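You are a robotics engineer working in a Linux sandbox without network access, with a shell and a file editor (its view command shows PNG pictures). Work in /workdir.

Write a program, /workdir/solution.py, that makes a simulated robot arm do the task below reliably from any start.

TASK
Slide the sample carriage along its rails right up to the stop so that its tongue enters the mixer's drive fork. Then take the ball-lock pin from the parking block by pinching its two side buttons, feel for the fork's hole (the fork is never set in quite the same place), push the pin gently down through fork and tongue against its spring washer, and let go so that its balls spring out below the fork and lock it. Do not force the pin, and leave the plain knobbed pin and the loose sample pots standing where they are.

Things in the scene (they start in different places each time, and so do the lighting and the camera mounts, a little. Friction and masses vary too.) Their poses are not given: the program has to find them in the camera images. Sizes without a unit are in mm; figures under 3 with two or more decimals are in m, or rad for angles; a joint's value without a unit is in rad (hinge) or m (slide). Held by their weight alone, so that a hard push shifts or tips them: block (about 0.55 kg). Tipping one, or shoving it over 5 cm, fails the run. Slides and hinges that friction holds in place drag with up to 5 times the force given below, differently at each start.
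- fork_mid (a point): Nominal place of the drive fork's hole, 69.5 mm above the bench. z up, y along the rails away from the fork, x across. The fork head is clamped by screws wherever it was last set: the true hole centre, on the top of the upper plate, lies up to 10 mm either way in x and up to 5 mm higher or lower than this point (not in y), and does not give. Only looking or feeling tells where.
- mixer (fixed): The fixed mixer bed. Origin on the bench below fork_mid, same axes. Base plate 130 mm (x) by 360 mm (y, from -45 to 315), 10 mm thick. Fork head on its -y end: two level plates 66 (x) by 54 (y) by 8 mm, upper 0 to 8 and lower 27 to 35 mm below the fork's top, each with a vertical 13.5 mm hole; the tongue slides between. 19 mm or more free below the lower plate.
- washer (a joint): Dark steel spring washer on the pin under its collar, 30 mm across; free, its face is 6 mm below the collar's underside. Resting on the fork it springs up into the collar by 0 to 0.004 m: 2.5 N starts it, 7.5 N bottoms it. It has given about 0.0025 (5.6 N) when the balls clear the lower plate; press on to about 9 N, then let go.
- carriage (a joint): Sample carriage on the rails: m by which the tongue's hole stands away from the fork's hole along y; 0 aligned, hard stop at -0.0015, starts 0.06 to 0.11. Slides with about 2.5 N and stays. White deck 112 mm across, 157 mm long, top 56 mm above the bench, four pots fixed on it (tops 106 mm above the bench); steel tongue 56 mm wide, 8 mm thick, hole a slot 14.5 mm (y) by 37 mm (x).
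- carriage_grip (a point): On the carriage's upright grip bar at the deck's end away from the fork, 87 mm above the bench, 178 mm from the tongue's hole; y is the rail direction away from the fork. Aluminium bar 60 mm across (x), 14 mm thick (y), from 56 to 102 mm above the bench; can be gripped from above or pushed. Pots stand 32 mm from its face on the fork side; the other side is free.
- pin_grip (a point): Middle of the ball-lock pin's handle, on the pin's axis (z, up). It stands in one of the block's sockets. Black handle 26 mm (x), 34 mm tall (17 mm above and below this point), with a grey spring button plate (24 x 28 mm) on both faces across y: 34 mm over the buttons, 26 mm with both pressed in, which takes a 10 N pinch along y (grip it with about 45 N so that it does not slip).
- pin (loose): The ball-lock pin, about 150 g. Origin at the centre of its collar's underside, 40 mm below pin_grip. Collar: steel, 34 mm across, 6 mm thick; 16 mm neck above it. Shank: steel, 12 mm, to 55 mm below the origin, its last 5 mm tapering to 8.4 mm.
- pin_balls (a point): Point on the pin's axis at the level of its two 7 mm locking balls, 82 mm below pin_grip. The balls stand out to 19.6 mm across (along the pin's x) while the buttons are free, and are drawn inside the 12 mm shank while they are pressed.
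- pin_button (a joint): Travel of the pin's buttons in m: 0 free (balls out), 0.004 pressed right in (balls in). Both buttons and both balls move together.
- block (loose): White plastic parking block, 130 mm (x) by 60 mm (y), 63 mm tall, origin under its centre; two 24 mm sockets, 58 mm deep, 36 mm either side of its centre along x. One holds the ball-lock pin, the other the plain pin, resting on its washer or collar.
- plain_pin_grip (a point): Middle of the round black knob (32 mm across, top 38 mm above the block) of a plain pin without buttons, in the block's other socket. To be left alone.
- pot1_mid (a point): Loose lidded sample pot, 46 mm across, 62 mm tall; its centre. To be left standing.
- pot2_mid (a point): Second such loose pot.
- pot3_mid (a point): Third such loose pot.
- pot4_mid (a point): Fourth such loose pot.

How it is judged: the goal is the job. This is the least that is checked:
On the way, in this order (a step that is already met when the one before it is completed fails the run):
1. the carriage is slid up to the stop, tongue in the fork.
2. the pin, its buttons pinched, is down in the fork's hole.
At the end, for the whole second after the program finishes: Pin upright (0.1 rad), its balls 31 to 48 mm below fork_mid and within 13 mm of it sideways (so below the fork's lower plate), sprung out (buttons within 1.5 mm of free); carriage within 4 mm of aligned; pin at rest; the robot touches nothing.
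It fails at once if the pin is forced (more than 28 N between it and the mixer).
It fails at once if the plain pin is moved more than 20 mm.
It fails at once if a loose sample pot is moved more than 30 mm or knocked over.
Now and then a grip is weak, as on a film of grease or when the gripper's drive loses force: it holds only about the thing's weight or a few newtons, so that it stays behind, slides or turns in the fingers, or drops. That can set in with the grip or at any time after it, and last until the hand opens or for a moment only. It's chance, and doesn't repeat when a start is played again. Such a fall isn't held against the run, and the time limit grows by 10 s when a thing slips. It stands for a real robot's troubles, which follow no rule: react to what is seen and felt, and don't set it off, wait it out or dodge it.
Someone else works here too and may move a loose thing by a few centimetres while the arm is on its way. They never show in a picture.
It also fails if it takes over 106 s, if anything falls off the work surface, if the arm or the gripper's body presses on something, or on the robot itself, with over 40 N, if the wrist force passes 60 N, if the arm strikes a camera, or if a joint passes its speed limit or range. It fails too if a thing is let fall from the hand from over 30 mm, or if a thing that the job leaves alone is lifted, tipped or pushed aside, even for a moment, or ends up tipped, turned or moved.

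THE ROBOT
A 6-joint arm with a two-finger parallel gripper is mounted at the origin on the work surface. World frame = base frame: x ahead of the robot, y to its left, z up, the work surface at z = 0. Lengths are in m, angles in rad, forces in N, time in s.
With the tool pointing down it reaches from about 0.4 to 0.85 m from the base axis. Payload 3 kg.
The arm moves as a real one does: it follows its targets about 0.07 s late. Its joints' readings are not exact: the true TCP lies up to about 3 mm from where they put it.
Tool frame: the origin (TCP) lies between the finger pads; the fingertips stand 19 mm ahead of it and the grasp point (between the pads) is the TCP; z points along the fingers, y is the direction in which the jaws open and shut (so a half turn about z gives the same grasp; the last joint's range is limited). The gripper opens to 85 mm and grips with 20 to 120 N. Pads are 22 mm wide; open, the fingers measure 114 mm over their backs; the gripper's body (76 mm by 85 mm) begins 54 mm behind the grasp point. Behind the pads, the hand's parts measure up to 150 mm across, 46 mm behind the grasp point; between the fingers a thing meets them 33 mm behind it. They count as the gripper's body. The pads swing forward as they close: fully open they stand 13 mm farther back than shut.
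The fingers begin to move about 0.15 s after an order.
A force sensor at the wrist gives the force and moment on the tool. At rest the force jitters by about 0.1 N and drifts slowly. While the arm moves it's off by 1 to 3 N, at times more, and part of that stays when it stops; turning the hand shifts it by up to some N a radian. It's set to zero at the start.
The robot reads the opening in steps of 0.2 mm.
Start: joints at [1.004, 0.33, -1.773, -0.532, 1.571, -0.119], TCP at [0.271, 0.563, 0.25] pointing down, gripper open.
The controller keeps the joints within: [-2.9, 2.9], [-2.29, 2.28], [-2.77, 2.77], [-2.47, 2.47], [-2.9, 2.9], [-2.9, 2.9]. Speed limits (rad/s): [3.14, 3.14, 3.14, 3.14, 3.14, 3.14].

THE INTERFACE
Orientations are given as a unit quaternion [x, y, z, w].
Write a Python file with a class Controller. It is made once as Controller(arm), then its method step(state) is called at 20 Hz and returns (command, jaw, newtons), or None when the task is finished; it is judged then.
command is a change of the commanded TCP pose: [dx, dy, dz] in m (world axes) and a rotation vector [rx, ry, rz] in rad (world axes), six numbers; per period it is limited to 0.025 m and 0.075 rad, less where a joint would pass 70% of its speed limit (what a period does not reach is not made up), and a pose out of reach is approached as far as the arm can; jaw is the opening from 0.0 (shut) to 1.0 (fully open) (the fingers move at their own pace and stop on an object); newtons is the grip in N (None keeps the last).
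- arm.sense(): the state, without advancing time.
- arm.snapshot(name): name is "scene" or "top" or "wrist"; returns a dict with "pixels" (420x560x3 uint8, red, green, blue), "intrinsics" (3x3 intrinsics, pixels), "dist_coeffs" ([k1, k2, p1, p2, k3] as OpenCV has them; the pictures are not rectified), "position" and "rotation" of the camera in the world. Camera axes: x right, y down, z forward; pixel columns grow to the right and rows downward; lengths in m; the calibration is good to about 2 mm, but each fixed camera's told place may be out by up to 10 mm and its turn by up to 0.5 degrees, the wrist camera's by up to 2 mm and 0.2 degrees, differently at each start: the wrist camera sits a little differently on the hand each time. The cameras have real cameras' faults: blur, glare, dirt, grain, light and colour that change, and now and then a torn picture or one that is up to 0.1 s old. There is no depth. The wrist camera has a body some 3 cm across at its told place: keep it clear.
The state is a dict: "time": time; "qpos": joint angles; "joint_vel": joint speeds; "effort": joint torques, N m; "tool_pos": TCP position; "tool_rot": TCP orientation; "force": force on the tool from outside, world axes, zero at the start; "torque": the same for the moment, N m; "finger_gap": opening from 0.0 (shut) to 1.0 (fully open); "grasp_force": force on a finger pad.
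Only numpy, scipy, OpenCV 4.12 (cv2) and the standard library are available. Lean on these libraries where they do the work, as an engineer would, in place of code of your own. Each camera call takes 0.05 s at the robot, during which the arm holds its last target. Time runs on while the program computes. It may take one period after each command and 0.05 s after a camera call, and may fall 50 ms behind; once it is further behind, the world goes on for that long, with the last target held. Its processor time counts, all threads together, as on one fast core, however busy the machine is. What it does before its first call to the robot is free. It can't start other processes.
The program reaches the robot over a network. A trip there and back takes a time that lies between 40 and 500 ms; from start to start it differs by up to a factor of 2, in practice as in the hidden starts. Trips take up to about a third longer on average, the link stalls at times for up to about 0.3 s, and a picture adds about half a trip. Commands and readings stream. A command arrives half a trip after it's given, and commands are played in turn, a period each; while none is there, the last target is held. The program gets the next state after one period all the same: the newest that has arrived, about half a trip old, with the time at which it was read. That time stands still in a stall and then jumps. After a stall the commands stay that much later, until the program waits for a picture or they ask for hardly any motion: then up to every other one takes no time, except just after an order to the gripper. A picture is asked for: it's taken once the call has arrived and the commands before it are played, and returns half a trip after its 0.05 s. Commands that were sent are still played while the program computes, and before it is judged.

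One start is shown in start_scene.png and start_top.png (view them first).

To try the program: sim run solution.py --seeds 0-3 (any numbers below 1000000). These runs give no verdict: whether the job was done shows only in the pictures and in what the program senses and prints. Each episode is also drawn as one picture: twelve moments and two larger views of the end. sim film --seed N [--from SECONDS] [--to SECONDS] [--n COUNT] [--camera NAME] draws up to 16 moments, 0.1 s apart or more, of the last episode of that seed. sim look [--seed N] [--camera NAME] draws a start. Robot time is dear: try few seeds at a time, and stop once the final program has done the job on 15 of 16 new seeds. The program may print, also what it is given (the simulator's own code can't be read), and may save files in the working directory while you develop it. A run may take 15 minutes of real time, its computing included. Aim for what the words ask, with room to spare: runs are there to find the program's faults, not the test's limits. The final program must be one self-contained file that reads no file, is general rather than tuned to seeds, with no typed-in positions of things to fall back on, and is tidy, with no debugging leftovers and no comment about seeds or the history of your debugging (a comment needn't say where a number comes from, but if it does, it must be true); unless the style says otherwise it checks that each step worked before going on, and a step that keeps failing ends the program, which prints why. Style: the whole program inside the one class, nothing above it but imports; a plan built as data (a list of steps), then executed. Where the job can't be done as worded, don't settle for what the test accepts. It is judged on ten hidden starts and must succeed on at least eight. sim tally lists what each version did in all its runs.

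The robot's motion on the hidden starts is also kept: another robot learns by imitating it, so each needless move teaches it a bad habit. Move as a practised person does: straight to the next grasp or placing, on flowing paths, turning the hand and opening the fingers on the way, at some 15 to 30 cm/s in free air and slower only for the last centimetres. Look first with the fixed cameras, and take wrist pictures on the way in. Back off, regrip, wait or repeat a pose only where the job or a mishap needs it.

View /workdir/start_scene.png

View /workdir/start_top.png

```bash
cd /workdir; ls -la; sim --help; sim run --help; sim look --help; sim film --help; nproc; python3 -c "import cv2,scipy,numpy;print(cv2.__version__,scipy.__version__,numpy.__version__)"; python3 -c "import matplotlib"
```

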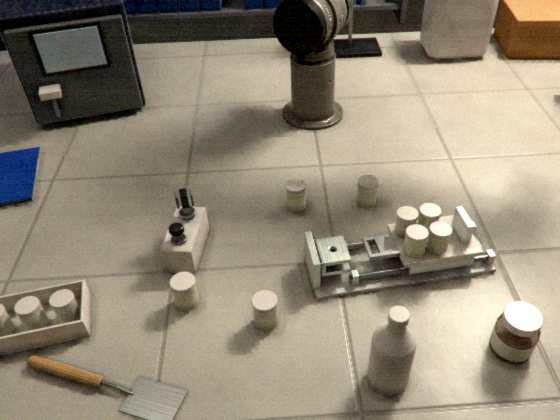

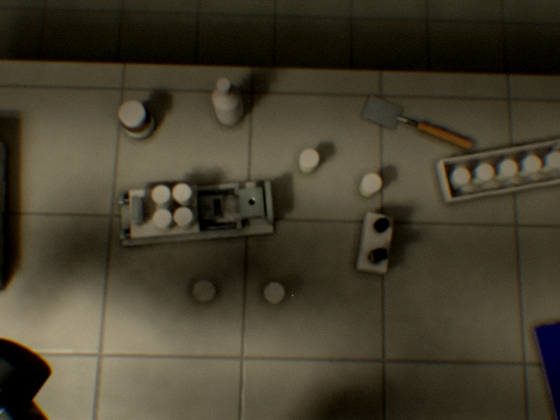

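```text
total 704
drwxr-xr-x  3 agent agent   4096 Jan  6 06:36 .
drwxr-xr-x 23 root  root    4096 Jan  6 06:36 ..
drwxr-xr-x  2 agent agent   4096 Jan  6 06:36 pics
-rw-r--r--  1 agent agent 391205 Jan  1  1970 start_scene.png
-rw-r--r--  1 agent agent 311341 Jan  1  1970 start_top.png
usage: sim [-h] {run,look,film,tally} ...

positional arguments:
  {run,look,film,tally}

options:
  -h, --help            show this help message and exit
usage: sim run [-h] [--seeds SEEDS] [--film] program

positional arguments:
  program

options:
  -h, --help     show this help message and exit
  --seeds SEEDS
  --film
usage: sim look [-h] [--seed SEED] [--camera CAMERA]

options:
  -h, --help       show this help message and exit
  --seed SEED
  --camera CAMERA
usage: sim film [-h] [--seed SEED] [--from START] [--to STOP] [--n N]
                [--camera CAMERA]

options:
  -h, --help       show this help message and exit
  --seed SEED
  --from START
  --to STOP
  --n N
  --camera CAMERA
4
4.12.0 1.16.1 2.3.5
Traceback (most recent call last):
  File "<string>", line 1, in <module>
    import matplotlib
ModuleNotFoundError: No module named 'matplotlib'
```

```bash
cd /workdir; for s in 0 1 2 3; do sim look --seed $s; done; sim look --seed 0 --camera wrist; ls -la . pics; sim tally
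```

```text
picture: /workdir/pics/look_1.png
picture: /workdir/pics/look_2.png
picture: /workdir/pics/look_3.png
picture: /workdir/pics/look_4.png
picture: /workdir/pics/look_5.png
.:
total 704
drwxr-xr-x  3 agent agent   4096 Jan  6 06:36 .
drwxr-xr-x 23 root  root    4096 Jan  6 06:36 ..
drwxr-xr-x  2 agent agent   4096 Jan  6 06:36 pics
-rw-r--r--  1 agent agent 391205 Jan  1  1970 start_scene.png
-rw-r--r--  1 agent agent 311341 Jan  1  1970 start_top.png

pics:
total 1568
drwxr-xr-x 2 agent agent   4096 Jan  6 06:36 .
drwxr-xr-x 3 agent agent   4096 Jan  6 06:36 ..
-rw-r--r-- 1 agent agent 358780 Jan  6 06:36 look_1.png
-rw-r--r-- 1 agent agent 308340 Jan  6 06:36 look_2.png
-rw-r--r-- 1 agent agent 300428 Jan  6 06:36 look_3.png
-rw-r--r-- 1 agent agent 299551 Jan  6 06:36 look_4.png
-rw-r--r-- 1 agent agent 319149 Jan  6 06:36 look_5.png
no runs yet
```

```bash
cd /workdir; python3 -c "
import cv2,numpy as np
ims=[cv2.imread(f'pics/look_{i}.png') for i in range(1,6)]
print([i.shape for i in ims])
ims.append(ims[0]*0)
cv2.imwrite('m.png',np.vstack([np.hstack(ims[:3]),np.hstack(ims[3:])]))"
```

View /workdir/m.png

```text
[(420, 560, 3), (420, 560, 3), (420, 560, 3), (420, 560, 3), (420, 560, 3)]
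```

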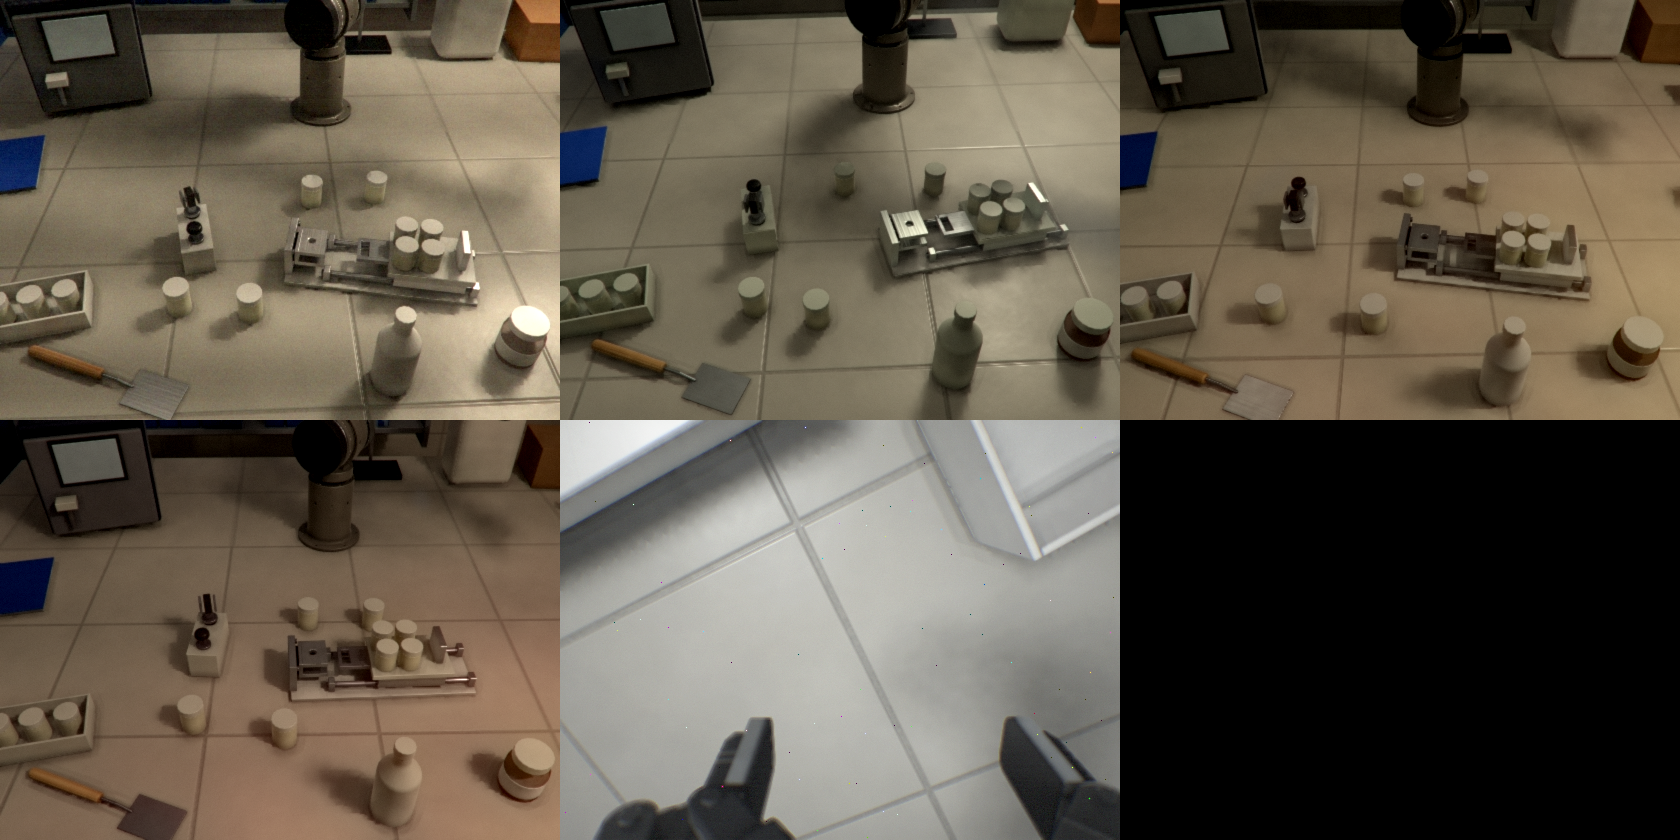

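```bash
cd /workdir; mkdir -p data dev; cat > dev/cap.py <<'E'
import numpy as np, pickle, time, os
class Controller:
    def __init__(s, arm):
        s.arm=arm; d={}
        d['state']=arm.sense()
        for n in ['scene','top','wrist','scene','top']:
            d.setdefault(n,[]).append(arm.snapshot(n)); print(n, arm.sense()['time'])
        k=len([f for f in os.listdir('/workdir/data') if f.startswith('cap')])
        pickle.dump(d,open('/workdir/data/cap_%d.pkl'%time.time_ns(),'wb'))
        np.set_printoptions(precision=4,suppress=True)
        print(d['state'])
        for n in ['scene','top','wrist']:
            print(n,{k:v for k,v in d[n][0].items() if k!='pixels'})
    def step(s,st): return None
E
time sim run dev/cap.py --seeds 0-1; ls data pics
```

```text
seed 0: ran (2.67 s)
  peaks (forces smoothed over 0.04 s; joint_speed as a share of its limit): {'wrist_N': 0.02, 'joint_speed': 0.0}
  printed:
    scene 0.1917
    top 0.4917
    wrist 0.775
    scene 1.0417
    top 1.2833
    {'time': 0.0, 'qpos': array([ 1.004 ,  0.3304, -1.7733, -0.5317,  1.5708, -0.119 ]), 'joint_vel': array([ 0.0005, -0.0003, -0.0012, -0.0001, -0.0009,  0.    ]), 'effort': array([  0.007 , -49.6136,  28.0812,  -5.6475,  -0.0016,   0.0031]), 'tool_pos': array([0.2705, 0.5632, 0.2497]), 'tool_rot': array([ 0.8465,  0.5324, -0.0005,  0.0003]), 'force': array([0., 0., 0.]), 'torque': array([-0.    , -0.0005,  0.0003]), 'grasp_force': 0.0, 'finger_gap': 1.0004215456674472}
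    scene {'intrinsics': array([[528.0333,   0.    , 295.25  ],
           [  0.    , 528.0333, 222.6833],
           [  0.    ,   0.    ,   1.    ]]), 'dist_coeffs': array([-0.0103,  0.    ,  0.    ,  0.    ,  0.    ]), 'position': array([ 1.2932, -0.1349,  0.7792]), 'rotation': array([ 0.6611,  0.6341, -0.274 , -0.293 ])}
    top {'intrinsics': array([[532.4667,   0.    , 284.9833],
           [  0.    , 532.4667, 223.5   ],
           [  0.    ,   0.    ,   1.    ]]), 'dist_coeffs': array([-0.0007,  0.    ,  0.    ,  0.    ,  0.    ]), 'position': array([ 0.3284, -0.0921,  1.2578]), 'rotation': array([ 0.7067, -0.701 ,  0.0678, -0.0679])}
    wrist {'intrinsics': array([[403.7425,   0.    , 280.585 ],
           [  0.    , 403.725 , 214.4175],
           [  0.    ,   0.    ,   1.    ]]), 'dist_coeffs': array([ 0.0055, -0.0467, -0.0002, -0.0003,  0.0321]), 'position': array([0.2925, 0.647 , 0.3728]), 'rotation': array([ 0.9615, -0.2182, -0.0367,  0.1628])}
seed 1: ran (2.84 s)
  peaks (forces smoothed over 0.04 s; joint_speed as a share of its limit): {'wrist_N': 0.02, 'joint_speed': 0.0}
  printed:
    scene 0.2167
    top 0.525
    wrist 0.8667
    scene 1.1583
    top 1.4667
    {'time': 0.0, 'qpos': array([ 1.004 ,  0.3304, -1.7733, -0.5317,  1.5708, -0.119 ]), 'joint_vel': array([-0.0003,  0.0003, -0.001 ,  0.0004,  0.0015,  0.0011]), 'effort': array([  0.0086, -49.6235,  28.085 ,  -5.6464,   0.0068,   0.0071]), 'tool_pos': array([0.2705, 0.5632, 0.2497]), 'tool_rot': array([ 0.8465,  0.5324, -0.0005,  0.0003]), 'force': array([0., 0., 0.]), 'torque': array([0.0063, 0.0042, 0.0024]), 'grasp_force': 0.0, 'finger_gap': 1.0004215456674472}
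    scene {'intrinsics': array([[528.0333,   0.    , 295.25  ],
           [  0.    , 528.0333, 222.6833],
           [  0.    ,   0.    ,   1.    ]]), 'dist_coeffs': array([-0.0103,  0.    ,  0.    ,  0.    ,  0.    ]), 'position': array([ 1.279 , -0.113 ,  0.7758]), 'rotation': array([ 0.6657,  0.6402, -0.2704, -0.2716])}
    top {'intrinsics': array([[532.4667,   0.    , 284.9833],
           [  0.    , 532.4667, 223.5   ],
           [  0.    ,   0.    ,   1.    ]]), 'dist_coeffs': array([-0.0007,  0.    ,  0.    ,  0.    ,  0.    ]), 'position': array([ 0.3228, -0.0699,  1.2365]), 'rotation': array([-0.6584,  0.746 , -0.0732,  0.0674])}
    wrist {'intrinsics': array([[403.7425,   0.    , 280.585 ],
           [  0.    , 403.725 , 214.4175],
           [  0.    ,   0.    ,   1.    ]]), 'dist_coeffs': array([ 0.0055, -0.0467, -0.0002, -0.0003,  0.0321]), 'position': array([0.2925, 0.647 , 0.3728]), 'rotation': array([ 0.9615, -0.2182, -0.0367,  0.1628])}
2 run
data:
cap_1799217408380746810.pkl
cap_1799217408512344624.pkl

pics:
look_1.png
look_2.png
look_3.png
look_4.png
look_5.png

real	0m4.292s
user	0m0.024s
sys	0m0.000s
```

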